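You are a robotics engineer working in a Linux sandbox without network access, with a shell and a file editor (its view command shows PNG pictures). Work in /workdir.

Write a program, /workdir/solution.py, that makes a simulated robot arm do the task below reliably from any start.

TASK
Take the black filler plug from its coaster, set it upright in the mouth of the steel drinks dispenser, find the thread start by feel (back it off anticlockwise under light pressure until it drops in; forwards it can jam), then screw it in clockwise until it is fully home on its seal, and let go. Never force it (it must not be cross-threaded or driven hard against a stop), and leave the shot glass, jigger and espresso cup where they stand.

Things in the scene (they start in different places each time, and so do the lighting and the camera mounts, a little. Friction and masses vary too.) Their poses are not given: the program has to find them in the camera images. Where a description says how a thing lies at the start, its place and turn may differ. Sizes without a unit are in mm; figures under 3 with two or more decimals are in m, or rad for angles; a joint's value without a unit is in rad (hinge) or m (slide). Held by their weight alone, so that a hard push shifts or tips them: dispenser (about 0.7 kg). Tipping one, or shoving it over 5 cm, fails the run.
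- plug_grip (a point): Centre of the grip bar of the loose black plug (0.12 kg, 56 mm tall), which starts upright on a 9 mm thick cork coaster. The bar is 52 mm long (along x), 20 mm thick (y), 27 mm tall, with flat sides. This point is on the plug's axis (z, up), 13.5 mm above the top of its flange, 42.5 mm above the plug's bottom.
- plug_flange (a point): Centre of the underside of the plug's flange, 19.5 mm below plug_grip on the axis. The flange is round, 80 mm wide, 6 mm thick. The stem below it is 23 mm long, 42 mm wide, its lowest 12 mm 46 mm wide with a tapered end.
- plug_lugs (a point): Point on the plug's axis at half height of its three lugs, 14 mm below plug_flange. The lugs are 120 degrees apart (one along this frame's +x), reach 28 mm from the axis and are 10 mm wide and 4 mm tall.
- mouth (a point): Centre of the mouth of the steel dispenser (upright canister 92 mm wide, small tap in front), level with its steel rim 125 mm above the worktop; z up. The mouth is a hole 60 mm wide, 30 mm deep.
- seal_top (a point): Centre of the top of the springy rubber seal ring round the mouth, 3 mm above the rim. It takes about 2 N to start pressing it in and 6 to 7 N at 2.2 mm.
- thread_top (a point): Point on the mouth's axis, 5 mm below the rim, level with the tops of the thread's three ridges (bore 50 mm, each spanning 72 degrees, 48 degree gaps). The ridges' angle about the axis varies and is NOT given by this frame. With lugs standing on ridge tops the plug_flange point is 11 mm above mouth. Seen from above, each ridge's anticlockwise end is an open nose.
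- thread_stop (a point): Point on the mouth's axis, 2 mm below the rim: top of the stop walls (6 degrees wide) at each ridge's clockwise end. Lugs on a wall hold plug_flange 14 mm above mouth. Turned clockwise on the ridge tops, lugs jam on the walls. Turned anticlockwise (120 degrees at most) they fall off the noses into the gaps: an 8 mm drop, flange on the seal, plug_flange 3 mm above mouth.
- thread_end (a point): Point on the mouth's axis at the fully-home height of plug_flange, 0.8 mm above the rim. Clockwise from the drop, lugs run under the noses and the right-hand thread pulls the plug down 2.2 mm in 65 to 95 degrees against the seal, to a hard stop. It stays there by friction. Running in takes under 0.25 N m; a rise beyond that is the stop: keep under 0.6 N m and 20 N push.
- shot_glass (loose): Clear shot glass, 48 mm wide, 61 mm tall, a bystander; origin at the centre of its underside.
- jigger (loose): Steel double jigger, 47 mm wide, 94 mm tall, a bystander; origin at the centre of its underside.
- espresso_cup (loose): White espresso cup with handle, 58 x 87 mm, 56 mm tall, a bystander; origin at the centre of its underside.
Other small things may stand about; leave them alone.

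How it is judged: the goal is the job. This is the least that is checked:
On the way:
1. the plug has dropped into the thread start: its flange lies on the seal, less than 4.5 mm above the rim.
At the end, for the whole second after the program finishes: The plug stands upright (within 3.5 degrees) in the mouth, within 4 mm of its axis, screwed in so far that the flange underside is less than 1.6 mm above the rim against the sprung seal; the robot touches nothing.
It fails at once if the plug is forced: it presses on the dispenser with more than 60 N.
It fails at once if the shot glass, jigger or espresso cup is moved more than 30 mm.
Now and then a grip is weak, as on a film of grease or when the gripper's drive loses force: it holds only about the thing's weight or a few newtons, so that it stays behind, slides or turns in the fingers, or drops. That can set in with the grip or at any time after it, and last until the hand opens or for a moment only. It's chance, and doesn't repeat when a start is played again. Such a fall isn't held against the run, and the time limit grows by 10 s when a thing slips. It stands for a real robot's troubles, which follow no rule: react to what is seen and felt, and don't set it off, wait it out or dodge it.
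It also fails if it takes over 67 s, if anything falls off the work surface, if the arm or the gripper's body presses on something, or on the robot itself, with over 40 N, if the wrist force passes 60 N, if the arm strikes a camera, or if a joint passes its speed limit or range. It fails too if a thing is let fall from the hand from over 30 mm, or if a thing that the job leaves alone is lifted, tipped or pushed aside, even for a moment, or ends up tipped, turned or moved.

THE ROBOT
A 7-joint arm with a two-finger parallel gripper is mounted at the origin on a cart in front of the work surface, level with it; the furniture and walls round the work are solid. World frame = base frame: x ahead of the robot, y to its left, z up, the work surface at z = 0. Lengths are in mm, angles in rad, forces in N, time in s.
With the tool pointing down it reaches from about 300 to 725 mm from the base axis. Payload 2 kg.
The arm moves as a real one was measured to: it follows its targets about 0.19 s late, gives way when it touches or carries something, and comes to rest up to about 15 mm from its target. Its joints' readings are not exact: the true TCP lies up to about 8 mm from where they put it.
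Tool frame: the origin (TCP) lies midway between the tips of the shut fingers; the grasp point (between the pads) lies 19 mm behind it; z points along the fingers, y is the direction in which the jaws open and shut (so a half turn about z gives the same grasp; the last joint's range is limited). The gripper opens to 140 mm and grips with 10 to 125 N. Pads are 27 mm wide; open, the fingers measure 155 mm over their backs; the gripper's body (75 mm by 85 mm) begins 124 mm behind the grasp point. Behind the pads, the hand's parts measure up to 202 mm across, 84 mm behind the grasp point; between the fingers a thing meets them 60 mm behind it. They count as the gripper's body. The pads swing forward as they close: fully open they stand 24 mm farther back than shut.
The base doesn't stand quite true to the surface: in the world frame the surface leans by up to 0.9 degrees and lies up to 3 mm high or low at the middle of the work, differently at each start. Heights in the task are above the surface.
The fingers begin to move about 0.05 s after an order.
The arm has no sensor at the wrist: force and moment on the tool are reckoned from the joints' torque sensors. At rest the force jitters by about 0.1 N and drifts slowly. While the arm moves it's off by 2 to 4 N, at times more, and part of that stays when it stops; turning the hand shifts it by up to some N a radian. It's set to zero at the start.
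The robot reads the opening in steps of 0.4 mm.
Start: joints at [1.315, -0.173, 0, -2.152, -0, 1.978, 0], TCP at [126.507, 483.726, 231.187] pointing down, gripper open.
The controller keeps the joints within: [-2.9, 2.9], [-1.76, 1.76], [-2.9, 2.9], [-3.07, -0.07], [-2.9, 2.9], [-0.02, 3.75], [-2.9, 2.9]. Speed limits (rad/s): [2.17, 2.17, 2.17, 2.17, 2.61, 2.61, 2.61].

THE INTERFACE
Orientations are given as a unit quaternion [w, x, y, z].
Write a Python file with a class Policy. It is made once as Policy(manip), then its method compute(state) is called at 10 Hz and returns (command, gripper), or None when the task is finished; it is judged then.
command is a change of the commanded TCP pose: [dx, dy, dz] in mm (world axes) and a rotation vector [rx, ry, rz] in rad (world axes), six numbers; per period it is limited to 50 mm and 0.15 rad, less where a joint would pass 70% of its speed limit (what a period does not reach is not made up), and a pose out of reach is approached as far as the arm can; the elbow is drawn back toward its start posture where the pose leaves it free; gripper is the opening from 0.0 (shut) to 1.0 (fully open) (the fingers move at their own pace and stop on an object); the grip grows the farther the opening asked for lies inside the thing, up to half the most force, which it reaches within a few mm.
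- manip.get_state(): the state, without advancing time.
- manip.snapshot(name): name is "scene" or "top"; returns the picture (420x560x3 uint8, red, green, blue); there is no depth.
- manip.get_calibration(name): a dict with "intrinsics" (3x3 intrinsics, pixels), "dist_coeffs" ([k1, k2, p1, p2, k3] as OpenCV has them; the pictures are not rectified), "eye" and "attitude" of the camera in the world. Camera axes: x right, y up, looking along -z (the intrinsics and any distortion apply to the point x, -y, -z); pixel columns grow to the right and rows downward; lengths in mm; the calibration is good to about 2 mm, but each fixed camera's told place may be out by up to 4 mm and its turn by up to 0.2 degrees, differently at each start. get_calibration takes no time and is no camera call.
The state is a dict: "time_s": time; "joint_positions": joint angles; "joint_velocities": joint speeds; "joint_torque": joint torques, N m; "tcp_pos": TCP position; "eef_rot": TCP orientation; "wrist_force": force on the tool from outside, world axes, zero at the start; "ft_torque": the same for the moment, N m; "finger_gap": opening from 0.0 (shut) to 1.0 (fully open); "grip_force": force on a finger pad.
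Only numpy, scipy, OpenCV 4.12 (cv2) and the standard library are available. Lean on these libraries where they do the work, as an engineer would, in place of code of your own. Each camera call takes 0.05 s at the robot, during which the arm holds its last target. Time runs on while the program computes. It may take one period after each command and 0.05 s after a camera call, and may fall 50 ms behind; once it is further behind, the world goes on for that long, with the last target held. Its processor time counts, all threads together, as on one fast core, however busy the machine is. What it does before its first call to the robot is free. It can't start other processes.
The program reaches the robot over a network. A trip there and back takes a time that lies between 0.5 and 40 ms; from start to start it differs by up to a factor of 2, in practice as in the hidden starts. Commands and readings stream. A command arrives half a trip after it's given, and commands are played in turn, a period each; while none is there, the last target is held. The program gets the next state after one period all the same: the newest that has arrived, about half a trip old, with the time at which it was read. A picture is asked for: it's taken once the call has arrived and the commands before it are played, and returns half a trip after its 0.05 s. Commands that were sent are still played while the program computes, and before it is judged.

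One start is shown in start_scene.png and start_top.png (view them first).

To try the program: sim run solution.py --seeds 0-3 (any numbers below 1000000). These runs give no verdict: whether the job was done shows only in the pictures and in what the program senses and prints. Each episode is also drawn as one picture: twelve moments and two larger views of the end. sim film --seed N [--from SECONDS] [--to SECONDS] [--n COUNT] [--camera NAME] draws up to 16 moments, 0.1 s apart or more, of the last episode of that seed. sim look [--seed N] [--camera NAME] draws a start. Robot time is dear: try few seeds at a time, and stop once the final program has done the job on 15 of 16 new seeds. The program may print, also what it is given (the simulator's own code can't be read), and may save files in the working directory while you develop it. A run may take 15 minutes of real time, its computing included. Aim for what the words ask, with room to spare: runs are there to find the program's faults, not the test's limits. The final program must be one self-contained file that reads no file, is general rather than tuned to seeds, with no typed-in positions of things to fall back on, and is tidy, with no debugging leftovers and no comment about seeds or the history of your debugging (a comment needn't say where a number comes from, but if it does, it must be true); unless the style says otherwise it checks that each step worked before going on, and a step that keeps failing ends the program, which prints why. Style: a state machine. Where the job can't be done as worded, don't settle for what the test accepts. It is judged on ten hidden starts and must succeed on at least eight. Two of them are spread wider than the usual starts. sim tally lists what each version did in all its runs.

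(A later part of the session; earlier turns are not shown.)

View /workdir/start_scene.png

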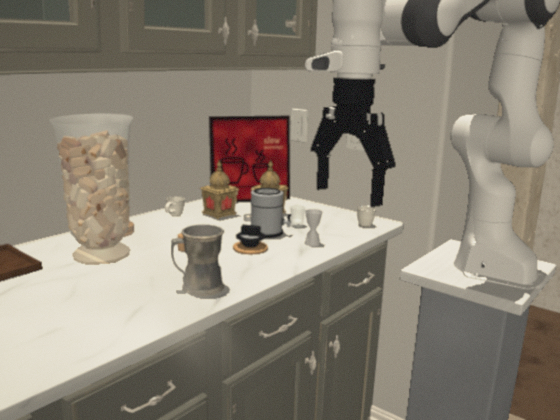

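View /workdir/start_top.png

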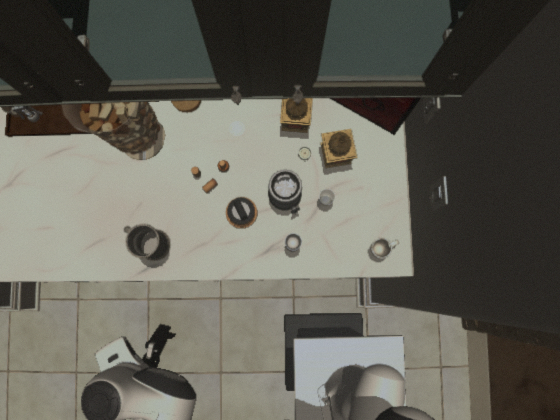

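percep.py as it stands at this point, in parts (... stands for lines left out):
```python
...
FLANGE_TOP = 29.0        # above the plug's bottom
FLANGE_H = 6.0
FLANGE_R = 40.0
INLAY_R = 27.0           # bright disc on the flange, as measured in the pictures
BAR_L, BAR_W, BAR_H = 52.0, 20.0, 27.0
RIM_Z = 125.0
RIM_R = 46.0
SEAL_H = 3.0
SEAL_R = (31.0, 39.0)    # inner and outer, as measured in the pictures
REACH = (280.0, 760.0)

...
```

```bash
cd /workdir; sed -i 's/INLAY_R = 27.0/INLAY_R = 26.0/; s/SEAL_R = (31.0, 39.0)/SEAL_R = (31.0, 38.5)/' percep.py; mkdir -p logs; cat percep.py > e1.py; cat >> e1.py <<'E'
import pickle
def down(yaw): return Rotation.from_euler('z',yaw)*Rotation.from_euler('x',np.pi)
class Policy:
    def __init__(s,m): s.m=m; s.g=s.run(); s.log=[]; s.tag=''
    def compute(s,st):
        s.st=st
        c=next(s.g,None)
        if c is None: pickle.dump(s.log,open('/workdir/logs/e1.pkl','wb')); return None
        s.log.append(dict(st,cp=s.p.copy(),cy=s.y,tag=s.tag))
        return c
    def mv(s,tag,dp,dy,T,smooth=True):
        s.tag=tag;n=int(T*10); u=np.linspace(0,1,n+1)
        if smooth:u=u*u*(3-2*u)
        for k in np.diff(u):
            s.p=s.p+np.array(dp)*k; s.y+=dy*k
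            yield np.r_[np.array(dp)*k,0,0,dy*k],s.gr
    def run(s):
        v=TopView(s.m.snapshot('top'),s.m.get_calibration('top'))
        P,yaw=v.find_plug(9); s.p=s.st['tcp_pos'].copy(); s.y=1.315; s.gr=44/140
        yaw=(yaw-.5+np.pi/2)%np.pi-np.pi/2+.5
        Z=[0,0,0]
        yield from s.mv('go',np.r_[P,200]-s.p,yaw-s.y,2)
        yield from s.mv('dn',[0,0,-100],0,1)
        yield from s.mv('hold',Z,0,1.2)
        for i in range(3):
            e=np.eye(3)[i]*15
            yield from s.mv('+%d'%i,e,0,1.2,False)
            yield from s.mv('-%d'%i,-e,0,1.2,False)
        yield from s.mv('hold',Z,0,.6)
        yield from s.mv('r+',Z,1,2,False)
        yield from s.mv('hold',Z,0,.6)
        yield from s.mv('r-',Z,-1,2,False)
        yield from s.mv('hold',Z,0,.6)
        for k in range(4):
            yield from s.mv('fix',np.r_[(P-s.st['tcp_pos'][:2])*.8,0],0,.2)
            yield from s.mv('hold',Z,0,.4)
        f0=s.st['wrist_force'][2]
        while s.st['wrist_force'][2]-f0<12: yield from s.mv('touch',[0,0,-2],0,.1)
        yield from s.mv('hold',Z,0,.6)
        yield from s.mv('up',[0,0,25],0,2.5,False)
        s.gr=0
        yield from s.mv('close',Z,0,1)
        yield from s.mv('lift',[0,0,20],0,.6)
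        yield from s.mv('hold',Z,0,1)
        yield from s.mv('lower',[0,0,-25],0,1)
        s.gr=44/140
        yield from s.mv('open',Z,0,1)
E
sim run e1.py --seeds 0; cat > show.py <<'E'
import pickle,sys,numpy as np
from scipy.spatial.transform import Rotation as R
np.set_printoptions(suppress=True,linewidth=200)
L=pickle.load(open(sys.argv[1],'rb'))
t0,t1=(float(sys.argv[2]),float(sys.argv[3])) if len(sys.argv)>3 else (0,99)
step=int(sys.argv[4]) if len(sys.argv)>4 else 1
f=lambda a,p:' '.join(p%x for x in a)
for l in L[::step]:
    if not t0<=l['time_s']<=t1: continue
    M=R.from_quat(l['eef_rot'],scalar_first=True).as_matrix()
    y=np.arctan2(M[1,0],M[0,0])
    print('%5.1f %-7s'%(l['time_s'],l['tag'][:7]),f(l['tcp_pos'],'%.1f'),'|',f(l['cp']-l['tcp_pos'],'%.1f'),'| y%.1f %.1f t'%(np.degrees(y),np.degrees((l['cy']-y+np.pi)%(2*np.pi)-np.pi)),f(np.degrees(M[:2,2]),'%.1f'),'|F',f(l['wrist_force'],'%.1f'),'|M',f(l['ft_torque'],'%.2f'),'|g %.1f %.0f'%(l['finger_gap']*140,l['grip_force']))
E
python3 show.py logs/e1.pkl
```

```text
seed 0: ran (32.68 s, 0.08 s of it while the program computed)
  peaks (forces smoothed over 0.04 s; joint_speed as a share of its limit): {'wrist_N': 14.38, 'joint_speed': 0.37}
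seed 0 drawn, picture: /workdir/pics/film_13_0.png
1 run
  0.0 go      126.4 483.2 230.9 | 2.6 -1.6 -0.2 | y75.3 0.2 t -0.0 -0.0 |F 0.0 0.0 0.0 |M -0.00 -0.00 -0.01 |g 139.9 0
  0.2 go      126.4 483.2 230.9 | 10.0 -6.2 -0.9 | y75.3 0.8 t -0.0 -0.0 |F -0.0 -0.0 -0.1 |M 0.03 0.00 -0.01 |g 137.6 0
  0.3 go      126.3 483.1 230.9 | 21.8 -13.3 -1.8 | y75.3 1.7 t -0.0 -0.0 |F 0.0 0.2 -0.2 |M -0.01 0.02 0.01 |g 113.4 0
  0.5 go      127.3 482.5 230.5 | 36.4 -22.2 -2.8 | y75.3 2.9 t -0.0 -0.1 |F -0.7 -0.0 0.1 |M -0.01 0.12 0.02 |g 88.5 0
  0.6 go      131.9 480.1 229.2 | 50.4 -31.3 -3.1 | y75.6 4.1 t -0.1 -0.2 |F -1.8 0.2 -0.5 |M 0.02 0.22 0.01 |g 63.5 0
  0.7 go      142.0 474.9 227.1 | 61.7 -39.2 -2.9 | y76.3 5.0 t -0.4 -0.4 |F -1.3 0.9 0.2 |M 0.13 0.16 -0.01 |g 44.2 0
  0.8 go      157.6 466.4 225.0 | 69.7 -45.1 -2.8 | y77.2 5.9 t -0.5 -0.6 |F -1.4 1.6 -0.8 |M 0.25 0.11 -0.03 |g 43.8 0
  0.8 go      177.3 454.8 223.3 | 75.2 -49.0 -3.3 | y78.5 6.6 t -0.7 -0.8 |F -0.9 0.9 0.3 |M 0.21 0.13 -0.02 |g 43.8 0
  0.9 go      199.4 440.8 222.0 | 79.4 -51.1 -4.2 | y79.9 7.2 t -0.8 -0.9 |F -1.5 0.1 -0.4 |M 0.10 0.14 0.00 |g 43.8 0
  1.1 go      223.1 425.2 220.7 | 82.5 -51.9 -5.2 | y81.6 7.6 t -0.9 -1.0 |F -1.5 1.0 -0.7 |M 0.19 0.16 -0.01 |g 43.8 0
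  1.1 go      248.0 409.0 219.2 | 84.3 -52.2 -6.1 | y83.4 7.8 t -1.0 -1.0 |F -1.6 0.6 -1.0 |M 0.10 0.19 0.00 |g 43.8 0
  1.2 go      273.8 392.3 217.4 | 84.8 -51.6 -6.5 | y85.4 7.9 t -1.0 -0.8 |F -1.9 0.2 -0.1 |M 0.03 0.26 0.02 |g 43.8 0
  1.4 go      299.2 374.8 216.1 | 84.6 -49.5 -7.4 | y87.4 7.8 t -1.0 -0.6 |F -2.6 0.1 -0.4 |M 0.02 0.39 0.04 |g 43.8 0
  1.4 go      323.7 357.0 214.8 | 83.6 -46.2 -8.2 | y89.4 7.6 t -1.1 -0.2 |F -2.1 0.8 -0.1 |M 0.15 0.26 -0.02 |g 43.8 0
  1.6 go      347.0 339.3 212.3 | 81.7 -41.6 -7.4 | y91.4 7.2 t -1.1 0.1 |F -3.1 0.5 -0.4 |M 0.08 0.45 0.01 |g 43.8 0
  1.6 go      370.1 322.3 209.7 | 77.4 -36.1 -6.5 | y93.4 6.7 t -1.0 0.3 |F -1.5 1.2 -1.0 |M 0.12 0.12 -0.04 |g 43.8 0
  1.8 go      393.0 306.5 207.6 | 69.9 -29.8 -5.7 | y95.4 6.0 t -0.8 0.2 |F -2.5 1.1 -1.7 |M 0.12 0.32 -0.02 |g 43.8 0
  1.9 go      414.8 291.8 205.7 | 59.8 -22.4 -4.9 | y97.1 5.1 t -0.6 -0.1 |F -2.7 0.2 -0.6 |M -0.02 0.44 0.01 |g 43.8 0
  1.9 go      434.1 279.3 204.0 | 48.0 -14.4 -3.7 | y98.7 4.1 t -0.4 -0.4 |F -2.4 1.1 -0.9 |M 0.20 0.40 -0.05 |g 43.8 0
  2.0 go      449.9 269.7 202.2 | 34.8 -6.4 -2.2 | y100.0 3.0 t -0.3 -0.5 |F -3.0 0.6 -1.3 |M 0.11 0.44 -0.04 |g 43.8 0
  2.1 dn      462.6 262.7 200.7 | 22.1 0.5 -3.5 | y101.0 2.0 t -0.3 -0.6 |F -4.0 1.0 -1.9 |M 0.15 0.57 -0.05 |g 43.8 0
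  2.2 dn      471.7 258.0 199.3 | 13.0 5.3 -9.7 | y101.6 1.4 t -0.3 -0.6 |F -4.6 0.6 -0.9 |M 0.12 0.71 -0.04 |g 43.8 0
  2.4 dn      476.7 255.5 198.0 | 8.0 7.8 -19.6 | y102.0 1.0 t -0.3 -0.7 |F -4.1 0.1 -0.9 |M 0.08 0.61 -0.02 |g 43.8 0
  2.5 dn      477.8 255.3 195.8 | 6.9 8.0 -31.0 | y102.1 0.9 t -0.4 -0.8 |F -4.9 0.6 -0.7 |M 0.08 0.72 -0.04 |g 43.8 0
  2.5 dn      478.7 257.0 191.9 | 6.0 6.3 -41.9 | y102.3 0.7 t -0.4 -0.8 |F -4.3 0.0 -0.0 |M 0.03 0.63 0.01 |g 43.8 0
  2.6 dn      479.8 258.9 184.0 | 4.9 4.4 -48.8 | y102.3 0.7 t -0.3 -0.8 |F -3.2 0.2 0.2 |M 0.05 0.50 0.00 |g 43.8 0
  2.8 dn      480.5 259.7 171.6 | 4.3 3.6 -50.0 | y102.4 0.6 t -0.3 -0.9 |F -4.3 0.0 0.1 |M 0.01 0.63 0.03 |g 43.8 0
  2.9 dn      480.7 259.7 156.3 | 4.0 3.6 -45.9 | y102.4 0.6 t -0.4 -1.0 |F -4.2 -0.7 0.1 |M -0.07 0.65 0.01 |g 43.8 0
  3.0 dn      480.7 259.3 140.4 | 4.0 4.0 -37.6 | y102.4 0.6 t -0.5 -1.1 |F -3.1 0.5 0.5 |M 0.10 0.52 -0.01 |g 43.8 0
  3.0 dn      480.6 258.8 125.7 | 4.1 4.5 -25.7 | y102.4 0.6 t -0.5 -1.2 |F -2.4 0.5 -1.1 |M 0.14 0.32 -0.03 |g 43.8 0
  3.1 hold    480.5 258.5 113.4 | 4.2 4.8 -13.4 | y102.4 0.6 t -0.6 -1.2 |F -3.2 -0.5 -1.7 |M -0.04 0.44 0.03 |g 43.8 0
  3.2 hold    480.4 258.2 104.7 | 4.3 5.1 -4.7 | y102.4 0.6 t -0.6 -1.3 |F -3.3 -0.4 -0.3 |M -0.02 0.53 0.02 |g 43.8 0
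  3.4 hold    480.5 258.1 100.4 | 4.2 5.2 -0.4 | y102.4 0.6 t -0.7 -1.4 |F -3.9 -0.2 -0.1 |M 0.02 0.61 -0.01 |g 43.8 0
  3.5 hold    480.7 258.3 99.6 | 4.1 5.0 0.4 | y102.4 0.6 t -0.7 -1.3 |F -4.3 -0.1 0.5 |M 0.02 0.70 0.01 |g 43.8 0
  3.5 hold    480.9 258.6 99.5 | 3.8 4.7 0.5 | y102.4 0.6 t -0.6 -1.2 |F -4.4 0.1 0.3 |M 0.06 0.72 0.00 |g 43.8 0
  3.6 hold    480.9 258.8 99.4 | 3.8 4.5 0.6 | y102.4 0.6 t -0.7 -1.2 |F -4.5 0.1 0.2 |M 0.03 0.72 0.01 |g 43.8 0
  3.8 hold    480.9 259.0 99.3 | 3.9 4.3 0.7 | y102.4 0.6 t -0.7 -1.1 |F -4.4 0.1 -0.2 |M 0.05 0.69 -0.00 |g 43.8 0
  3.9 hold    480.8 259.2 99.2 | 4.0 4.1 0.8 | y102.4 0.6 t -0.7 -1.1 |F -4.6 -0.1 0.1 |M -0.00 0.70 0.01 |g 43.8 0
  4.0 hold    480.7 259.4 99.1 | 4.1 3.9 0.9 | y102.4 0.6 t -0.7 -1.0 |F -4.5 -0.1 0.1 |M 0.01 0.71 0.01 |g 43.8 0
  4.0 hold    480.6 259.6 99.0 | 4.2 3.7 1.0 | y102.4 0.6 t -0.8 -1.0 |F -4.6 0.0 -0.1 |M 0.04 0.71 0.00 |g 43.8 0
  4.2 hold    480.5 259.8 99.0 | 4.2 3.5 1.0 | y102.4 0.6 t -0.8 -0.9 |F -4.7 0.4 0.2 |M 0.05 0.70 -0.02 |g 43.8 0
  4.2 hold    480.4 260.0 98.9 | 4.3 3.3 1.1 | y102.4 0.6 t -0.8 -0.9 |F -4.2 0.2 0.2 |M 0.05 0.66 -0.01 |g 43.8 0
  4.3 +0      480.3 260.1 98.8 | 5.7 3.2 1.2 | y102.4 0.6 t -0.8 -0.9 |F -4.4 -0.1 -0.0 |M 0.03 0.67 0.01 |g 43.8 0
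  4.5 +0      480.2 260.3 98.7 | 7.0 3.0 1.3 | y102.4 0.6 t -0.9 -0.8 |F -4.3 0.1 -0.3 |M 0.03 0.64 0.01 |g 43.8 0
  4.5 +0      480.2 260.4 98.7 | 8.2 2.9 1.3 | y102.4 0.6 t -0.9 -0.8 |F -4.3 0.1 0.1 |M 0.03 0.66 0.01 |g 43.8 0
  4.7 +0      480.4 260.3 98.6 | 9.3 3.0 1.4 | y102.4 0.6 t -0.9 -0.7 |F -4.4 0.1 -0.1 |M -0.00 0.68 0.03 |g 43.8 0
  4.8 +0      480.8 260.1 98.6 | 10.2 3.2 1.4 | y102.3 0.7 t -0.9 -0.7 |F -4.5 -0.1 0.1 |M 0.02 0.67 0.02 |g 43.8 0
  4.8 +0      481.1 259.7 98.6 | 11.1 3.5 1.4 | y102.3 0.7 t -0.9 -0.7 |F -4.6 -0.1 -0.3 |M 0.03 0.70 -0.00 |g 43.8 0
  5.0 +0      481.6 259.5 98.8 | 11.9 3.8 1.2 | y102.2 0.8 t -0.9 -0.6 |F -4.6 0.4 -0.6 |M 0.05 0.69 -0.01 |g 43.8 0
  5.0 +0      482.3 259.4 99.2 | 12.4 3.9 0.8 | y102.2 0.8 t -0.8 -0.6 |F -4.9 0.1 -0.4 |M 0.05 0.70 0.01 |g 43.8 0
  5.2 +0      483.2 259.4 99.9 | 12.7 3.9 0.1 | y102.2 0.8 t -0.8 -0.5 |F -5.1 -0.0 -0.6 |M -0.00 0.75 0.01 |g 43.8 0
  5.2 +0      484.3 259.4 100.5 | 12.9 3.9 -0.5 | y102.2 0.8 t -0.7 -0.4 |F -5.3 -0.7 -0.3 |M -0.07 0.78 0.02 |g 43.8 0
  5.3 +0      485.5 259.5 100.9 | 13.0 3.8 -0.9 | y102.1 0.9 t -0.6 -0.4 |F -5.0 0.2 -0.2 |M 0.01 0.76 0.01 |g 43.8 0
  5.5 +0      486.7 259.6 101.0 | 13.0 3.7 -1.0 | y102.1 0.9 t -0.6 -0.3 |F -5.0 -0.2 -0.2 |M -0.06 0.77 0.02 |g 43.8 0
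  5.5 -0      488.1 259.7 100.8 | 10.4 3.6 -0.8 | y102.1 0.9 t -0.6 -0.3 |F -4.8 -0.3 -0.1 |M -0.03 0.74 0.04 |g 43.8 0
  5.7 -0      489.4 259.8 100.7 | 7.8 3.5 -0.7 | y102.1 0.9 t -0.6 -0.3 |F -5.3 -0.1 -0.3 |M -0.04 0.78 0.03 |g 43.8 0
  5.8 -0      490.5 259.9 100.4 | 5.5 3.4 -0.4 | y102.1 0.9 t -0.5 -0.3 |F -4.5 -0.5 -0.4 |M -0.07 0.69 0.03 |g 43.8 0
  5.8 -0      490.5 260.1 100.1 | 4.3 3.2 -0.1 | y102.1 0.9 t -0.6 -0.3 |F -4.5 -0.3 -0.6 |M -0.04 0.68 0.02 |g 43.8 0
  6.0 -0      490.1 260.7 100.1 | 3.4 2.6 -0.1 | y102.2 0.8 t -0.6 -0.2 |F -4.3 -0.6 -0.6 |M -0.12 0.67 0.05 |g 43.8 0
  6.0 -0      489.7 261.4 100.1 | 2.5 1.9 -0.1 | y102.3 0.7 t -0.6 -0.2 |F -4.5 -0.4 -0.4 |M -0.07 0.64 0.03 |g 43.8 0
  6.2 -0      489.3 262.1 100.0 | 1.6 1.2 -0.0 | y102.3 0.7 t -0.6 -0.2 |F -4.0 -0.2 -0.7 |M -0.02 0.60 0.02 |g 43.8 0
  6.2 -0      489.0 262.7 100.0 | 0.7 0.6 -0.0 | y102.4 0.6 t -0.6 -0.2 |F -4.0 -0.3 -0.8 |M -0.07 0.57 0.03 |g 43.8 0
  6.3 -0      488.7 263.3 100.0 | -0.2 0.0 -0.0 | y102.4 0.6 t -0.7 -0.1 |F -3.7 -0.1 -0.7 |M -0.03 0.54 0.02 |g 43.8 0
  6.5 -0      488.4 263.8 99.9 | -1.1 -0.5 0.1 | y102.5 0.5 t -0.7 -0.1 |F -3.7 -0.1 -0.6 |M -0.03 0.53 0.02 |g 43.8 0
  6.5 -0      487.7 264.1 99.6 | -1.8 -0.8 0.4 | y102.5 0.5 t -0.7 -0.1 |F -3.7 -0.3 -0.6 |M -0.05 0.55 0.03 |g 43.8 0
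  6.7 -0      486.8 264.3 99.0 | -2.1 -1.0 1.0 | y102.6 0.4 t -0.8 -0.1 |F -3.7 -0.0 -0.5 |M 0.01 0.53 0.01 |g 43.8 0
  6.8 +1      485.8 264.5 98.3 | -1.0 0.1 1.7 | y102.7 0.3 t -0.9 -0.2 |F -3.6 0.6 -0.3 |M 0.08 0.54 -0.02 |g 43.8 0
  6.8 +1      484.7 264.6 97.6 | 0.0 1.2 2.4 | y102.7 0.3 t -1.0 -0.2 |F -3.8 0.5 -0.6 |M 0.10 0.55 -0.02 |g 43.8 0
  7.0 +1      483.8 264.9 97.1 | 0.9 2.1 2.9 | y102.8 0.2 t -1.1 -0.2 |F -4.2 0.7 -0.3 |M 0.10 0.61 -0.02 |g 43.8 0
  7.0 +1      483.3 265.7 97.0 | 1.5 2.6 3.0 | y102.9 0.1 t -1.1 -0.2 |F -4.2 0.3 -0.4 |M 0.06 0.59 -0.01 |g 43.8 0
  7.2 +1      482.7 266.6 97.0 | 2.0 2.9 3.0 | y103.0 0.0 t -1.1 -0.2 |F -4.5 0.5 -0.4 |M 0.08 0.66 -0.02 |g 43.8 0
  7.2 +1      482.2 267.6 97.0 | 2.5 3.2 3.0 | y103.1 -0.1 t -1.1 -0.2 |F -4.1 0.6 -1.0 |M 0.09 0.55 -0.04 |g 43.8 0
  7.3 +1      481.6 268.6 97.0 | 3.1 3.4 3.0 | y103.2 -0.2 t -1.1 -0.1 |F -3.8 0.4 -0.5 |M 0.02 0.54 0.01 |g 43.8 0
  7.5 +1      481.1 269.5 96.9 | 3.7 3.7 3.1 | y103.3 -0.3 t -1.1 -0.1 |F -3.6 -0.2 -0.8 |M -0.04 0.48 0.01 |g 43.8 0
  7.5 +1      480.5 270.5 96.9 | 4.2 4.0 3.1 | y103.3 -0.3 t -1.1 -0.1 |F -3.5 0.3 -0.6 |M 0.04 0.46 -0.00 |g 43.8 0
  7.7 +1      480.0 271.5 96.9 | 4.8 4.3 3.1 | y103.3 -0.3 t -1.2 -0.1 |F -3.1 0.2 -0.8 |M 0.05 0.39 -0.03 |g 43.8 0
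  7.8 +1      479.4 272.5 96.9 | 5.3 4.5 3.1 | y103.3 -0.3 t -1.2 -0.1 |F -3.1 0.6 -1.2 |M 0.07 0.34 -0.03 |g 43.8 0
  7.8 +1      478.8 273.5 96.9 | 5.9 4.8 3.1 | y103.3 -0.3 t -1.2 -0.1 |F -2.9 0.5 -0.9 |M 0.08 0.33 -0.01 |g 43.8 0
  8.0 -1      478.2 274.6 96.9 | 6.5 2.5 3.1 | y103.3 -0.3 t -1.2 -0.1 |F -2.8 0.5 -0.9 |M 0.06 0.34 -0.02 |g 43.8 0
  8.1 -1      477.6 275.6 96.9 | 7.1 0.2 3.1 | y103.3 -0.3 t -1.2 -0.1 |F -2.7 0.7 -0.8 |M 0.07 0.33 -0.04 |g 43.8 0
  8.2 -1      477.2 276.3 96.9 | 7.5 -1.8 3.1 | y103.3 -0.3 t -1.2 -0.0 |F -2.8 0.9 -0.5 |M 0.12 0.36 -0.03 |g 43.8 0
  8.2 -1      477.3 276.2 96.9 | 7.4 -2.9 3.1 | y103.3 -0.3 t -1.2 -0.0 |F -3.0 0.5 -0.3 |M 0.08 0.40 -0.02 |g 43.8 0
  8.3 -1      477.8 275.3 96.9 | 7.0 -3.3 3.1 | y103.2 -0.2 t -1.2 -0.0 |F -3.3 0.4 0.1 |M 0.08 0.46 -0.02 |g 43.8 0
  8.4 -1      478.4 274.2 96.9 | 6.3 -3.4 3.1 | y103.0 -0.0 t -1.2 -0.0 |F -3.5 0.9 0.2 |M 0.12 0.51 -0.03 |g 43.8 0
  8.6 -1      479.0 273.1 96.9 | 5.7 -3.6 3.1 | y102.9 0.1 t -1.2 -0.0 |F -3.6 1.0 -0.2 |M 0.16 0.49 -0.06 |g 43.8 0
  8.7 -1      479.5 272.2 96.9 | 5.2 -3.9 3.1 | y102.8 0.2 t -1.2 -0.0 |F -3.6 0.6 -0.3 |M 0.14 0.53 -0.04 |g 43.8 0
  8.8 -1      480.0 271.4 96.9 | 4.7 -4.4 3.1 | y102.7 0.3 t -1.2 -0.0 |F -3.7 1.0 -0.4 |M 0.15 0.51 -0.04 |g 43.8 0
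  8.8 -1      480.5 270.6 96.9 | 4.3 -4.8 3.1 | y102.6 0.4 t -1.2 -0.0 |F -3.7 1.1 -0.3 |M 0.17 0.53 -0.04 |g 43.8 0
  8.9 -1      480.9 269.8 96.9 | 3.8 -5.2 3.1 | y102.5 0.5 t -1.2 -0.0 |F -4.2 0.9 -0.1 |M 0.13 0.57 -0.04 |g 43.8 0
  9.1 -1      481.4 268.9 96.9 | 3.3 -5.6 3.1 | y102.4 0.6 t -1.2 -0.0 |F -4.3 0.4 -0.4 |M 0.08 0.64 -0.00 |g 43.8 0
  9.2 +2      481.9 268.1 96.9 | 2.9 -4.8 4.4 | y102.3 0.7 t -1.2 -0.0 |F -4.3 0.6 -0.2 |M 0.09 0.64 -0.03 |g 43.8 0
  9.2 +2      482.4 267.2 96.9 | 2.4 -3.9 5.6 | y102.2 0.8 t -1.2 0.0 |F -4.4 0.5 0.2 |M 0.06 0.65 -0.03 |g 43.8 0
  9.3 +2      482.8 266.4 96.9 | 1.9 -3.1 6.9 | y102.1 0.9 t -1.2 0.0 |F -3.9 0.5 0.1 |M 0.07 0.59 -0.02 |g 43.8 0
  9.4 +2      483.0 266.2 97.0 | 1.7 -2.9 8.0 | y102.1 0.9 t -1.2 0.0 |F -4.1 0.6 -0.2 |M 0.07 0.62 -0.02 |g 43.8 0
  9.6 +2      483.2 266.3 97.6 | 1.5 -3.0 8.6 | y102.1 0.9 t -1.2 0.1 |F -4.0 0.4 -0.2 |M 0.05 0.59 -0.01 |g 43.8 0
  9.7 +2      483.5 266.7 98.6 | 1.3 -3.4 8.9 | y102.1 0.9 t -1.1 0.1 |F -4.3 -0.3 -0.0 |M -0.06 0.65 0.02 |g 43.8 0
  9.8 +2      483.8 267.1 99.9 | 0.9 -3.8 8.9 | y102.1 0.9 t -1.0 0.2 |F -4.3 -0.8 -0.3 |M -0.12 0.61 0.05 |g 43.8 0
  9.8 +2      484.3 267.5 101.1 | 0.5 -4.2 8.9 | y102.1 0.9 t -0.9 0.3 |F -3.7 -0.6 0.2 |M -0.12 0.58 0.04 |g 43.8 0
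  9.9 +2      484.7 267.8 102.3 | 0.0 -4.5 8.9 | y102.1 0.9 t -0.7 0.3 |F -4.0 -0.9 0.5 |M -0.20 0.64 0.06 |g 43.8 0
 10.1 +2      485.1 268.0 103.5 | -0.4 -4.7 9.0 | y102.1 0.9 t -0.6 0.4 |F -4.6 -0.9 0.0 |M -0.16 0.70 0.07 |g 43.8 0
 10.2 +2      485.5 268.2 104.5 | -0.8 -4.9 9.2 | y102.1 0.9 t -0.6 0.4 |F -3.9 -0.4 0.3 |M -0.09 0.63 0.04 |g 43.8 0
 10.2 +2      485.8 268.4 105.6 | -1.1 -5.1 9.4 | y102.1 0.9 t -0.5 0.5 |F -4.1 -0.7 0.2 |M -0.16 0.61 0.04 |g 43.8 0
 10.3 -2      486.2 268.7 106.7 | -1.5 -5.4 7.1 | y102.1 0.9 t -0.4 0.6 |F -4.0 -1.0 0.1 |M -0.19 0.63 0.06 |g 43.8 0
 10.4 -2      486.6 268.9 107.7 | -1.9 -5.6 4.8 | y102.1 0.9 t -0.3 0.6 |F -4.0 -0.3 -0.1 |M -0.11 0.62 0.04 |g 43.8 0
 10.6 -2      486.9 269.1 108.6 | -2.2 -5.8 2.6 | y102.2 0.8 t -0.2 0.7 |F -4.0 -0.1 0.1 |M -0.07 0.65 0.02 |g 43.8 0
 10.7 -2      486.9 269.1 108.7 | -2.2 -5.8 1.3 | y102.2 0.8 t -0.2 0.7 |F -3.9 -0.2 0.0 |M -0.09 0.62 0.03 |g 43.8 0
 10.8 -2      486.9 269.1 108.7 | -2.2 -5.8 0.1 | y102.2 0.8 t -0.2 0.7 |F -4.3 -0.1 0.1 |M -0.08 0.65 0.02 |g 43.8 0
 10.8 -2      486.5 268.9 108.4 | -1.8 -5.6 -0.9 | y102.2 0.8 t -0.2 0.7 |F -4.0 -0.0 0.3 |M -0.07 0.65 0.02 |g 43.8 0
 10.9 -2      485.9 268.5 107.8 | -1.2 -5.2 -1.5 | y102.2 0.8 t -0.3 0.6 |F -3.8 0.1 0.2 |M -0.01 0.62 0.01 |g 43.8 0
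 11.1 -2      485.1 268.1 107.0 | -0.4 -4.8 -2.0 | y102.2 0.8 t -0.4 0.6 |F -3.6 0.1 0.2 |M -0.02 0.56 0.00 |g 43.8 0
 11.2 -2      484.3 267.6 106.3 | 0.4 -4.3 -2.5 | y102.2 0.8 t -0.5 0.5 |F -4.0 -0.0 -0.2 |M -0.04 0.61 0.01 |g 43.8 0
 11.2 -2      483.5 267.1 105.5 | 1.2 -3.9 -3.0 | y102.2 0.8 t -0.6 0.5 |F -4.2 -0.2 -0.3 |M -0.06 0.65 0.03 |g 43.8 0
 11.3 -2      482.7 266.7 104.8 | 2.0 -3.4 -3.5 | y102.2 0.8 t -0.6 0.4 |F -4.6 0.1 -0.4 |M -0.02 0.70 0.02 |g 43.8 0
 11.4 -2      482.0 266.3 104.1 | 2.8 -3.0 -4.1 | y102.2 0.8 t -0.7 0.4 |F -4.4 0.1 -0.5 |M -0.01 0.65 0.01 |g 43.8 0
 11.6 hold    481.2 265.9 103.4 | 3.5 -2.6 -3.4 | y102.2 0.8 t -0.8 0.3 |F -4.1 0.5 -0.3 |M 0.03 0.64 0.02 |g 43.8 0
 11.7 hold    480.4 265.4 102.6 | 4.3 -2.2 -2.6 | y102.2 0.8 t -0.9 0.3 |F -4.2 0.5 -0.0 |M 0.05 0.65 -0.00 |g 43.8 0
 11.8 hold    479.8 265.1 102.0 | 4.9 -1.8 -2.0 | y102.2 0.8 t -1.0 0.3 |F -3.9 -0.0 -0.2 |M 0.01 0.58 -0.00 |g 43.8 0
 11.8 hold    479.5 264.9 101.8 | 5.2 -1.6 -1.8 | y102.2 0.8 t -1.0 0.2 |F -3.9 0.2 -0.3 |M 0.02 0.53 -0.01 |g 43.8 0
 11.9 hold    479.4 264.9 101.7 | 5.3 -1.6 -1.7 | y102.2 0.8 t -1.0 0.2 |F -3.6 0.2 -0.6 |M 0.03 0.50 -0.00 |g 43.8 0
 12.1 hold    479.4 264.9 101.7 | 5.3 -1.6 -1.7 | y102.2 0.8 t -1.0 0.2 |F -3.8 0.3 -0.4 |M 0.02 0.52 0.02 |g 43.8 0
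 12.2 r+      479.4 264.9 101.7 | 5.3 -1.6 -1.7 | y102.2 3.7 t -1.0 0.2 |F -3.6 0.2 -0.4 |M 0.01 0.51 0.01 |g 43.8 0
 12.2 r+      479.4 264.9 101.7 | 5.3 -1.6 -1.7 | y102.2 6.6 t -1.0 0.2 |F -3.5 0.3 -0.4 |M 0.02 0.51 -0.01 |g 43.8 0
 12.3 r+      479.5 264.9 101.7 | 5.3 -1.6 -1.7 | y102.8 8.8 t -1.0 0.2 |F -3.7 0.5 -0.1 |M 0.07 0.58 -0.03 |g 43.8 0
 12.4 r+      479.4 265.0 101.7 | 5.4 -1.7 -1.7 | y104.6 9.8 t -1.0 0.2 |F -4.2 0.3 -0.3 |M 0.05 0.58 -0.00 |g 43.8 0
 12.6 r+      479.3 265.1 101.7 | 5.4 -1.8 -1.7 | y107.1 10.2 t -1.0 0.2 |F -3.7 0.3 0.2 |M 0.04 0.53 0.00 |g 43.8 0
 12.7 r+      479.3 265.1 101.7 | 5.4 -1.8 -1.7 | y109.8 10.4 t -1.0 0.2 |F -4.0 0.4 -0.0 |M 0.06 0.60 -0.02 |g 43.8 0
< truncated lines 131-191 >
... -1.0 0.0 |F -4.2 -0.7 -0.2 |M -0.13 0.62 0.06 |g 43.8 0
 18.9 hold    482.6 263.3 100.5 | 11.7 1.8 -0.5 | y103.3 -0.3 t -0.9 0.1 |F -4.1 -0.9 -0.2 |M -0.15 0.60 0.06 |g 43.8 0
 18.9 hold    483.5 263.7 100.6 | 10.8 1.5 -0.6 | y103.3 -0.3 t -0.9 0.1 |F -3.6 -1.1 -0.4 |M -0.21 0.51 0.05 |g 43.8 0
 19.1 hold    484.0 263.9 100.5 | 10.3 1.2 -0.5 | y103.3 -0.3 t -0.9 0.1 |F -3.3 -1.3 -0.3 |M -0.23 0.50 0.07 |g 43.8 0
 19.1 fix     484.2 264.1 100.3 | 10.3 0.8 -0.3 | y103.3 -0.3 t -0.9 0.1 |F -3.3 -1.1 -0.4 |M -0.20 0.50 0.07 |g 43.8 0
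 19.2 fix     484.3 264.1 100.2 | 10.5 0.5 -0.2 | y103.3 -0.3 t -0.9 0.1 |F -3.6 -0.9 -0.2 |M -0.18 0.51 0.05 |g 43.8 0
 19.4 hold    484.3 264.1 100.2 | 10.4 0.5 -0.2 | y103.3 -0.3 t -0.9 0.1 |F -3.7 -1.0 -0.4 |M -0.17 0.53 0.07 |g 43.8 0
 19.4 hold    484.4 264.1 100.3 | 10.4 0.5 -0.3 | y103.3 -0.3 t -0.9 0.1 |F -3.8 -1.0 -0.3 |M -0.18 0.52 0.06 |g 43.8 0
 19.6 hold    484.4 264.0 100.3 | 10.3 0.5 -0.3 | y103.3 -0.3 t -0.9 0.1 |F -3.6 -1.0 -0.5 |M -0.15 0.53 0.06 |g 43.8 0
 19.6 hold    484.4 264.0 100.3 | 10.3 0.6 -0.3 | y103.3 -0.3 t -0.9 0.1 |F -3.5 -0.9 -0.3 |M -0.14 0.49 0.06 |g 43.8 0
 19.8 touch   484.4 264.0 100.3 | 10.3 0.6 -2.3 | y103.3 -0.3 t -0.9 0.1 |F -3.5 -0.9 -0.4 |M -0.15 0.52 0.03 |g 43.8 0
 19.9 touch   484.5 264.0 100.3 | 10.3 0.6 -4.3 | y103.3 -0.3 t -0.9 0.1 |F -3.5 -0.8 -0.3 |M -0.15 0.50 0.05 |g 43.8 0
 19.9 touch   484.4 264.0 100.2 | 10.3 0.6 -6.2 | y103.3 -0.3 t -0.9 0.1 |F -3.6 -0.9 0.1 |M -0.15 0.52 0.06 |g 43.8 0
 20.1 touch   484.1 263.8 99.3 | 10.6 0.7 -7.3 | y103.3 -0.3 t -1.0 0.0 |F -3.6 -0.4 0.1 |M -0.08 0.52 0.02 |g 43.8 0
 20.1 touch   484.2 263.9 97.8 | 10.5 0.7 -7.8 | y103.3 -0.3 t -1.0 0.0 |F -3.2 -0.2 0.4 |M -0.02 0.51 0.01 |g 43.8 0
 20.2 touch   484.5 264.0 95.9 | 10.3 0.6 -7.9 | y103.3 -0.3 t -1.0 -0.0 |F -3.5 -0.2 -0.0 |M -0.04 0.51 0.02 |g 43.8 0
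 20.4 touch   484.8 264.1 93.7 | 9.9 0.5 -7.7 | y103.3 -0.3 t -1.1 -0.0 |F -3.6 -0.6 0.1 |M -0.11 0.56 0.04 |g 43.8 0
 20.4 touch   485.1 264.3 91.7 | 9.6 0.3 -7.7 | y103.3 -0.3 t -1.1 -0.0 |F -3.2 -0.6 0.0 |M -0.13 0.45 0.05 |g 43.8 0
 20.6 touch   485.5 264.5 89.7 | 9.2 0.1 -7.7 | y103.3 -0.3 t -1.1 -0.0 |F -2.8 -0.8 -0.2 |M -0.13 0.37 0.04 |g 43.8 0
 20.6 touch   485.8 264.6 87.8 | 8.9 -0.0 -7.8 | y103.3 -0.3 t -1.1 -0.0 |F -2.6 -0.4 -0.2 |M -0.09 0.35 0.03 |g 43.8 0
 20.8 touch   486.2 264.8 86.0 | 8.5 -0.2 -8.0 | y103.3 -0.3 t -1.1 -0.0 |F -2.9 -0.2 0.4 |M -0.04 0.43 0.02 |g 43.8 0
 20.9 touch   486.5 264.9 84.2 | 8.2 -0.3 -8.2 | y103.3 -0.3 t -1.1 -0.1 |F -3.2 -0.4 0.6 |M -0.05 0.47 0.01 |g 43.8 0
 20.9 touch   486.9 265.0 82.3 | 7.8 -0.4 -8.3 | y103.3 -0.3 t -1.1 -0.1 |F -3.5 0.1 0.0 |M -0.01 0.50 0.02 |g 43.8 0
 21.1 touch   487.2 265.2 80.5 | 7.5 -0.6 -8.5 | y103.3 -0.3 t -1.1 -0.1 |F -3.8 -0.1 0.2 |M -0.01 0.57 -0.00 |g 43.8 0
 21.1 touch   487.6 265.3 78.6 | 7.1 -0.7 -8.6 | y103.3 -0.3 t -1.1 -0.1 |F -3.6 0.1 0.3 |M -0.02 0.54 -0.00 |g 43.8 0
 21.2 touch   487.9 265.4 76.7 | 6.8 -0.8 -8.7 | y103.3 -0.3 t -1.1 -0.1 |F -3.8 0.1 0.8 |M 0.01 0.61 0.00 |g 43.8 0
 21.4 touch   488.2 265.5 74.7 | 6.6 -0.9 -8.7 | y103.3 -0.3 t -1.1 -0.1 |F -4.2 0.3 1.0 |M 0.07 0.66 -0.01 |g 43.8 0
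 21.4 touch   488.3 265.5 72.7 | 6.5 -0.9 -8.7 | y103.3 -0.3 t -1.1 -0.1 |F -3.9 1.0 0.6 |M 0.19 0.64 -0.04 |g 43.8 0
 21.6 touch   488.3 265.5 70.7 | 6.4 -0.9 -8.7 | y103.3 -0.3 t -1.1 -0.1 |F -4.1 1.2 0.3 |M 0.17 0.58 -0.05 |g 43.8 0
 21.6 touch   488.3 265.4 68.7 | 6.4 -0.9 -8.7 | y103.2 -0.2 t -1.1 -0.1 |F -3.7 1.1 -0.1 |M 0.15 0.53 -0.04 |g 43.8 0
 21.8 touch   488.4 265.4 66.7 | 6.4 -0.8 -8.7 | y103.2 -0.2 t -1.1 -0.1 |F -3.6 1.7 -0.3 |M 0.23 0.50 -0.05 |g 43.8 0
 21.9 touch   488.4 265.4 64.7 | 6.3 -0.8 -8.7 | y103.2 -0.2 t -1.1 -0.1 |F -3.3 1.1 0.3 |M 0.19 0.52 -0.06 |g 43.8 0
 21.9 touch   488.4 265.3 62.8 | 6.3 -0.8 -8.8 | y103.2 -0.2 t -1.1 -0.1 |F -3.8 0.9 0.2 |M 0.17 0.56 -0.04 |g 43.8 0
 22.1 touch   488.4 265.3 60.8 | 6.3 -0.7 -8.8 | y103.2 -0.2 t -1.1 -0.1 |F -4.1 1.1 0.7 |M 0.18 0.64 -0.05 |g 43.8 0
 22.1 touch   488.5 265.3 58.8 | 6.2 -0.7 -8.8 | y103.2 -0.2 t -1.1 -0.1 |F -4.1 1.0 0.1 |M 0.16 0.58 -0.05 |g 43.8 0
 22.2 touch   488.5 265.3 56.8 | 6.2 -0.7 -8.8 | y103.2 -0.2 t -1.1 -0.1 |F -4.3 0.9 -0.1 |M 0.16 0.64 -0.05 |g 43.8 0
 22.4 touch   488.5 265.2 54.8 | 6.2 -0.6 -8.8 | y103.2 -0.2 t -1.1 -0.1 |F -4.0 1.2 0.2 |M 0.17 0.60 -0.04 |g 43.8 0
 22.4 touch   488.6 265.2 52.8 | 6.2 -0.6 -8.8 | y103.2 -0.2 t -1.1 -0.1 |F -3.8 1.2 0.4 |M 0.20 0.57 -0.07 |g 43.8 0
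 22.6 touch   488.6 265.2 50.8 | 6.2 -0.6 -8.8 | y103.2 -0.2 t -1.1 -0.1 |F -3.9 0.8 -0.2 |M 0.16 0.55 -0.05 |g 43.8 0
 22.6 touch   488.6 265.2 48.8 | 6.1 -0.6 -8.8 | y103.2 -0.2 t -1.1 -0.1 |F -3.9 0.5 0.0 |M 0.09 0.56 -0.02 |g 43.8 0
 22.8 touch   488.6 265.1 46.8 | 6.1 -0.6 -8.8 | y103.2 -0.2 t -1.1 -0.1 |F -3.5 0.7 -0.5 |M 0.09 0.49 -0.04 |g 43.8 0
 22.9 touch   488.7 265.1 44.9 | 6.1 -0.5 -8.9 | y103.2 -0.2 t -1.1 -0.1 |F -3.6 1.1 0.0 |M 0.16 0.56 -0.05 |g 43.8 0
 22.9 touch   489.5 265.4 43.6 | 5.3 -0.8 -9.6 | y103.2 -0.2 t -1.0 -0.1 |F -3.6 0.3 2.4 |M -0.07 0.47 -0.01 |g 43.8 1
 23.1 touch   489.6 265.4 43.5 | 5.1 -0.8 -11.5 | y103.2 -0.2 t -1.0 -0.1 |F -5.2 0.4 4.0 |M 0.07 1.01 -0.02 |g 43.8 2
 23.1 touch   489.6 265.3 43.5 | 5.1 -0.8 -13.5 | y103.2 -0.2 t -1.0 -0.1 |F -5.1 0.4 4.6 |M 0.03 1.01 -0.02 |g 43.8 2
 23.2 touch   489.6 265.3 43.5 | 5.1 -0.8 -15.5 | y103.2 -0.2 t -1.0 -0.1 |F -5.6 0.2 6.3 |M -0.02 1.23 -0.02 |g 43.8 3
 23.4 touch   489.6 265.3 43.4 | 5.1 -0.8 -17.4 | y103.2 -0.2 t -1.0 -0.1 |F -6.0 0.1 7.7 |M -0.07 1.36 -0.02 |g 43.8 4
 23.4 touch   489.6 265.3 43.4 | 5.1 -0.7 -19.4 | y103.2 -0.2 t -1.0 -0.1 |F -6.6 -0.2 9.2 |M -0.13 1.54 -0.02 |g 43.8 5
 23.6 touch   489.6 265.3 43.3 | 5.2 -0.8 -21.3 | y103.2 -0.2 t -0.9 -0.1 |F -7.0 -0.3 10.9 |M -0.19 1.70 -0.01 |g 43.8 5
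 23.6 hold    489.6 265.3 43.3 | 5.1 -0.8 -21.3 | y103.2 -0.2 t -0.9 -0.1 |F -7.4 -0.9 12.2 |M -0.30 1.84 -0.01 |g 43.8 6
 23.8 hold    489.6 265.3 43.2 | 5.2 -0.8 -21.2 | y103.2 -0.2 t -0.9 -0.0 |F -8.1 -0.7 13.5 |M -0.35 2.00 -0.01 |g 43.8 7
 23.9 hold    489.6 265.3 43.2 | 5.2 -0.7 -21.2 | y103.2 -0.2 t -0.9 -0.0 |F -7.9 -0.8 13.8 |M -0.37 2.04 0.01 |g 43.8 7
 23.9 hold    489.6 265.3 43.2 | 5.2 -0.7 -21.2 | y103.2 -0.2 t -0.9 -0.0 |F -7.8 -0.9 13.8 |M -0.38 2.04 0.00 |g 43.8 7
 24.1 hold    489.6 265.3 43.2 | 5.2 -0.7 -21.2 | y103.2 -0.2 t -0.9 -0.1 |F -7.8 -0.9 13.7 |M -0.37 2.06 0.00 |g 43.8 7
 24.1 hold    489.6 265.3 43.2 | 5.2 -0.7 -21.2 | y103.2 -0.2 t -0.9 -0.0 |F -7.8 -1.0 14.0 |M -0.36 2.03 0.00 |g 43.8 7
 24.2 up      489.6 265.3 43.2 | 5.2 -0.7 -20.2 | y103.2 -0.2 t -0.9 -0.0 |F -7.8 -0.8 13.9 |M -0.36 2.02 -0.00 |g 43.8 7
 24.4 up      489.6 265.3 43.2 | 5.2 -0.7 -19.2 | y103.2 -0.2 t -0.9 -0.0 |F -7.8 -0.8 13.7 |M -0.38 2.02 0.01 |g 43.8 7
 24.4 up      489.6 265.3 43.2 | 5.2 -0.7 -18.2 | y103.2 -0.2 t -0.9 -0.0 |F -7.7 -0.9 13.7 |M -0.38 2.02 -0.00 |g 43.8 7
 24.6 up      489.6 265.3 43.2 | 5.2 -0.7 -17.2 | y103.2 -0.2 t -0.9 -0.0 |F -7.7 -1.0 13.7 |M -0.38 2.03 0.01 |g 43.8 7
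 24.6 up      489.6 265.3 43.2 | 5.2 -0.7 -16.2 | y103.2 -0.2 t -0.9 -0.0 |F -8.0 -0.9 14.0 |M -0.37 2.05 0.00 |g 43.8 7
 24.8 up      489.6 265.3 43.3 | 5.2 -0.8 -15.3 | y103.2 -0.2 t -0.9 -0.0 |F -7.9 -0.9 13.6 |M -0.35 2.03 -0.01 |g 43.8 7
 24.9 up      489.6 265.3 43.3 | 5.1 -0.8 -14.3 | y103.2 -0.2 t -0.9 -0.0 |F -7.9 -0.9 13.0 |M -0.35 2.00 -0.00 |g 43.8 6
 24.9 up      489.6 265.3 43.3 | 5.1 -0.8 -13.3 | y103.2 -0.2 t -0.9 -0.0 |F -7.5 -0.9 12.4 |M -0.34 1.96 0.00 |g 43.8 6
 25.1 up      489.6 265.3 43.3 | 5.1 -0.8 -12.3 | y103.2 -0.2 t -0.9 -0.0 |F -7.4 -0.8 11.9 |M -0.32 1.95 0.00 |g 43.8 6
 25.1 up      489.6 265.3 43.3 | 5.1 -0.7 -11.3 | y103.2 -0.2 t -0.9 -0.0 |F -7.5 -0.7 11.2 |M -0.29 1.89 0.01 |g 43.8 6
 25.2 up      489.6 265.3 43.3 | 5.1 -0.8 -10.3 | y103.2 -0.2 t -0.9 -0.0 |F -7.4 -0.8 10.8 |M -0.29 1.87 -0.01 |g 43.8 5
 25.4 up      489.6 265.3 43.3 | 5.1 -0.8 -9.3 | y103.2 -0.2 t -0.9 -0.0 |F -7.5 -0.7 10.3 |M -0.27 1.82 -0.02 |g 43.8 5
 25.4 up      489.6 265.3 43.4 | 5.1 -0.8 -8.4 | y103.2 -0.2 t -0.9 -0.0 |F -7.2 -0.6 9.9 |M -0.26 1.79 -0.00 |g 43.8 5
 25.6 up      489.6 265.4 43.4 | 5.1 -0.8 -7.4 | y103.2 -0.2 t -0.9 -0.0 |F -7.3 -0.8 9.3 |M -0.25 1.77 -0.00 |g 43.8 5
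 25.6 up      489.6 265.4 43.4 | 5.1 -0.8 -6.4 | y103.2 -0.2 t -0.9 -0.0 |F -7.0 -0.6 8.8 |M -0.24 1.72 0.02 |g 43.8 4
 25.8 up      489.6 265.4 43.4 | 5.1 -0.8 -5.4 | y103.2 -0.2 t -0.9 -0.0 |F -7.0 -0.6 8.3 |M -0.23 1.72 -0.00 |g 43.8 4
 25.9 up      489.7 265.4 43.4 | 5.1 -0.8 -4.4 | y103.2 -0.2 t -0.9 -0.0 |F -7.0 -0.5 7.7 |M -0.23 1.68 0.00 |g 43.8 4
 25.9 up      489.7 265.4 43.5 | 5.1 -0.8 -3.5 | y103.2 -0.2 t -0.9 -0.0 |F -6.6 -0.3 7.1 |M -0.17 1.55 -0.01 |g 43.8 3
 26.1 up      489.7 265.4 43.5 | 5.1 -0.8 -2.5 | y103.2 -0.2 t -0.9 -0.0 |F -6.5 -0.3 6.7 |M -0.17 1.53 -0.01 |g 43.8 3
 26.1 up      489.7 265.4 43.5 | 5.0 -0.8 -1.5 | y103.2 -0.2 t -0.9 -0.0 |F -6.3 -0.4 5.9 |M -0.14 1.43 0.02 |g 43.8 3
 26.2 up      489.7 265.4 43.5 | 5.0 -0.8 -0.5 | y103.2 -0.2 t -0.9 -0.0 |F -6.0 -0.2 5.4 |M -0.14 1.41 0.00 |g 43.8 3
 26.4 up      489.7 265.4 43.5 | 5.0 -0.8 0.5 | y103.2 -0.2 t -0.9 -0.0 |F -5.9 -0.2 4.8 |M -0.11 1.32 0.01 |g 43.8 2
 26.4 up      489.7 265.4 43.5 | 5.0 -0.8 1.5 | y103.2 -0.2 t -0.9 -0.0 |F -5.9 -0.2 4.2 |M -0.11 1.27 0.00 |g 43.8 2
 26.6 up      489.7 265.4 43.5 | 5.0 -0.8 2.5 | y103.2 -0.2 t -0.9 -0.0 |F -5.7 -0.4 3.5 |M -0.09 1.22 -0.00 |g 43.8 2
 26.6 up      489.7 265.4 43.6 | 5.0 -0.8 3.4 | y103.2 -0.2 t -0.9 -0.0 |F -5.3 -0.2 2.9 |M -0.08 1.09 0.01 |g 43.8 1
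 26.8 close   489.7 265.4 43.6 | 5.0 -0.8 3.4 | y103.2 -0.2 t -0.9 -0.0 |F -5.3 -0.1 2.5 |M -0.06 1.05 0.02 |g 43.8 1
 26.9 close   490.0 265.5 43.7 | 4.7 -1.0 3.3 | y103.2 -0.2 t -0.9 -0.0 |F -3.2 -0.7 6.0 |M -0.21 -0.35 0.06 |g 41.6 4
 26.9 close   492.0 266.2 45.2 | 2.7 -1.7 1.8 | y103.2 -0.2 t -0.6 0.1 |F -4.3 -1.2 13.3 |M -0.47 0.90 0.04 |g 18.1 41
 27.1 close   492.3 266.3 45.5 | 2.5 -1.7 1.5 | y103.2 -0.2 t -0.6 0.1 |F -4.8 0.1 -1.4 |M 0.04 0.66 0.01 |g 17.4 63
 27.1 close   492.2 266.3 45.5 | 2.5 -1.7 1.5 | y103.2 -0.2 t -0.6 0.1 |F -4.1 0.3 -0.7 |M 0.09 0.57 -0.00 |g 17.4 63
 27.2 close   492.2 266.3 45.5 | 2.5 -1.7 1.5 | y103.2 -0.2 t -0.6 0.1 |F -4.0 0.3 -0.9 |M 0.10 0.56 -0.01 |g 17.4 63
 27.4 close   492.2 266.3 45.5 | 2.5 -1.7 1.5 | y103.2 -0.2 t -0.6 0.1 |F -4.0 0.2 -1.0 |M 0.08 0.54 0.00 |g 17.4 63
 27.4 close   492.2 266.3 45.5 | 2.5 -1.7 1.5 | y103.2 -0.2 t -0.6 0.1 |F -4.2 0.3 -1.0 |M 0.09 0.55 -0.02 |g 17.4 63
 27.6 close   492.2 266.3 45.5 | 2.5 -1.7 1.5 | y103.2 -0.2 t -0.6 0.1 |F -4.3 0.4 -0.9 |M 0.10 0.55 -0.01 |g 17.4 63
 27.6 close   492.2 266.3 45.5 | 2.5 -1.7 1.5 | y103.2 -0.2 t -0.6 0.1 |F -4.1 0.4 -1.0 |M 0.09 0.56 0.01 |g 17.4 63
 27.8 lift    492.2 266.3 45.5 | 2.5 -1.7 3.0 | y103.2 -0.2 t -0.6 0.1 |F -4.2 0.3 -0.9 |M 0.09 0.54 -0.00 |g 17.4 63
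 27.9 lift    492.2 266.3 45.5 | 2.5 -1.7 6.7 | y103.2 -0.2 t -0.6 0.1 |F -4.3 0.5 -0.9 |M 0.09 0.53 -0.01 |g 17.4 63
 27.9 lift    492.2 266.3 45.5 | 2.5 -1.7 11.5 | y103.2 -0.2 t -0.6 0.1 |F -4.0 0.3 -0.8 |M 0.10 0.56 -0.01 |g 17.4 63
 28.1 lift    492.2 266.3 45.5 | 2.5 -1.7 16.3 | y103.2 -0.2 t -0.6 0.1 |F -4.3 0.4 -0.8 |M 0.10 0.57 -0.01 |g 17.4 63
 28.1 lift    492.3 266.3 45.7 | 2.4 -1.8 19.8 | y103.2 -0.2 t -0.6 0.1 |F -4.2 0.2 -2.8 |M 0.04 0.63 0.00 |g 17.4 62
 28.2 lift    492.7 266.6 46.7 | 2.0 -2.0 20.3 | y103.2 -0.2 t -0.5 0.2 |F -4.4 0.2 -3.2 |M 0.02 0.63 0.01 |g 17.4 62
 28.4 hold    493.9 267.2 49.4 | 0.9 -2.6 17.6 | y103.2 -0.2 t -0.3 0.3 |F -3.8 0.1 -2.5 |M 0.01 0.56 -0.00 |g 17.4 62
 28.4 hold    494.6 267.6 53.0 | 0.2 -3.0 14.0 | y103.2 -0.2 t -0.1 0.4 |F -3.7 0.5 -2.6 |M 0.05 0.50 -0.00 |g 17.4 62
 28.6 hold    494.8 267.7 56.1 | -0.1 -3.2 10.9 | y103.2 -0.2 t 0.0 0.5 |F -3.4 -0.2 -2.4 |M -0.09 0.52 0.03 |g 17.4 62
 28.6 hold    494.8 267.8 57.7 | -0.1 -3.2 9.3 | y103.2 -0.2 t 0.0 0.5 |F -2.7 0.1 -2.3 |M 0.03 0.41 0.02 |g 17.4 62
 28.8 hold    494.8 267.8 58.0 | -0.1 -3.2 9.0 | y103.2 -0.2 t 0.1 0.5 |F -3.1 0.5 -2.8 |M 0.06 0.42 -0.01 |g 17.4 62
 28.9 hold    494.7 267.7 58.0 | 0.0 -3.1 9.0 | y103.2 -0.2 t 0.0 0.5 |F -2.9 0.7 -2.6 |M 0.07 0.43 -0.02 |g 17.4 62
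 28.9 hold    494.7 267.7 58.0 | 0.0 -3.1 9.0 | y103.2 -0.2 t 0.0 0.5 |F -2.9 0.6 -2.7 |M 0.07 0.41 -0.01 |g 17.4 62
 29.1 hold    494.7 267.7 57.9 | 0.0 -3.1 9.1 | y103.2 -0.2 t 0.0 0.5 |F -3.3 0.7 -2.6 |M 0.06 0.43 -0.01 |g 17.4 62
 29.1 hold    494.7 267.7 58.0 | 0.0 -3.1 9.0 | y103.2 -0.2 t 0.0 0.5 |F -3.0 0.5 -2.6 |M 0.06 0.44 -0.02 |g 17.4 62
 29.2 hold    494.7 267.7 58.0 | 0.0 -3.1 9.0 | y103.2 -0.2 t 0.0 0.5 |F -3.3 0.8 -2.5 |M 0.08 0.44 0.01 |g 17.4 62
 29.4 lower   494.7 267.7 58.0 | 0.1 -3.1 8.3 | y103.2 -0.2 t 0.0 0.5 |F -3.0 0.7 -2.3 |M 0.05 0.42 -0.03 |g 17.4 62
 29.4 lower   494.7 267.7 58.0 | 0.0 -3.1 6.4 | y103.2 -0.2 t 0.0 0.5 |F -3.2 0.7 -2.6 |M 0.07 0.42 -0.03 |g 17.4 62
 29.6 lower   494.7 267.7 58.0 | 0.0 -3.1 3.6 | y103.2 -0.2 t 0.0 0.5 |F -3.1 0.5 -2.6 |M 0.06 0.44 -0.01 |g 17.4 62
 29.6 lower   494.7 267.7 58.0 | 0.0 -3.1 0.2 | y103.2 -0.2 t 0.0 0.5 |F -3.0 0.6 -2.8 |M 0.05 0.43 0.00 |g 17.4 62
 29.8 lower   494.7 267.7 57.9 | 0.0 -3.1 -3.4 | y103.2 -0.2 t 0.0 0.5 |F -2.9 0.7 -2.6 |M 0.07 0.43 -0.01 |g 17.4 62
 29.9 lower   494.5 267.6 57.8 | 0.2 -3.0 -7.0 | y103.2 -0.2 t 0.0 0.5 |F -2.7 0.8 -2.4 |M 0.05 0.41 -0.01 |g 17.4 62
 29.9 lower   493.6 267.1 56.7 | 1.1 -2.5 -9.3 | y103.2 -0.2 t -0.1 0.4 |F -3.2 0.7 -1.9 |M 0.10 0.45 -0.03 |g 17.4 62
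 30.1 lower   492.1 266.3 54.3 | 2.7 -1.7 -9.7 | y103.2 -0.2 t -0.3 0.3 |F -2.8 0.4 -1.6 |M -0.01 0.41 0.00 |g 17.4 62
 30.1 lower   490.3 265.3 50.9 | 4.4 -0.8 -8.2 | y103.2 -0.2 t -0.7 0.1 |F -3.1 0.5 -0.9 |M 0.10 0.44 -0.04 |g 17.4 62
 30.2 lower   488.7 264.5 47.5 | 6.0 0.1 -5.5 | y103.2 -0.2 t -1.0 -0.1 |F -3.5 0.8 -1.3 |M 0.12 0.50 -0.04 |g 17.4 62
 30.4 open    488.2 264.2 45.5 | 6.5 0.4 -3.5 | y103.2 -0.2 t -1.1 -0.1 |F -2.6 0.7 1.1 |M 0.03 0.46 -0.01 |g 17.4 63
 30.4 open    488.3 264.2 45.5 | 6.5 0.4 -3.5 | y103.2 -0.2 t -1.1 -0.1 |F -2.7 0.4 -1.0 |M 0.06 0.17 -0.02 |g 19.7 10
 30.6 open    488.4 264.3 45.0 | 6.3 0.3 -3.0 | y103.2 -0.2 t -1.1 -0.1 |F -2.9 0.0 0.3 |M 0.05 0.43 -0.02 |g 42.7 0
 30.6 open    488.4 264.3 44.5 | 6.3 0.3 -2.5 | y103.2 -0.2 t -1.1 -0.1 |F -2.8 0.5 0.3 |M 0.06 0.45 -0.02 |g 43.8 0
 30.8 open    488.4 264.3 44.2 | 6.4 0.3 -2.2 | y103.2 -0.2 t -1.1 -0.1 |F -3.1 0.6 0.6 |M 0.09 0.47 -0.02 |g 43.8 0
 30.9 open    488.4 264.3 44.2 | 6.3 0.3 -2.2 | y103.2 -0.2 t -1.1 -0.1 |F -2.8 0.6 0.6 |M 0.10 0.44 -0.02 |g 43.8 0
 30.9 open    488.4 264.3 44.2 | 6.3 0.3 -2.2 | y103.2 -0.2 t -1.1 -0.1 |F -3.1 0.5 0.8 |M 0.08 0.47 -0.02 |g 43.8 0
 31.1 open    488.4 264.3 44.2 | 6.3 0.3 -2.2 | y103.2 -0.2 t -1.1 -0.1 |F -3.1 0.6 0.5 |M 0.06 0.45 -0.03 |g 43.8 0
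 31.1 open    488.4 264.3 44.2 | 6.3 0.3 -2.2 | y103.2 -0.2 t -1.1 -0.1 |F -3.0 0.4 0.8 |M 0.06 0.47 -0.01 |g 43.8 0
 31.2 open    488.4 264.3 44.2 | 6.3 0.3 -2.2 | y103.2 -0.2 t -1.1 -0.1 |F -2.8 0.5 0.4 |M 0.09 0.44 -0.03 |g 43.8 0
```

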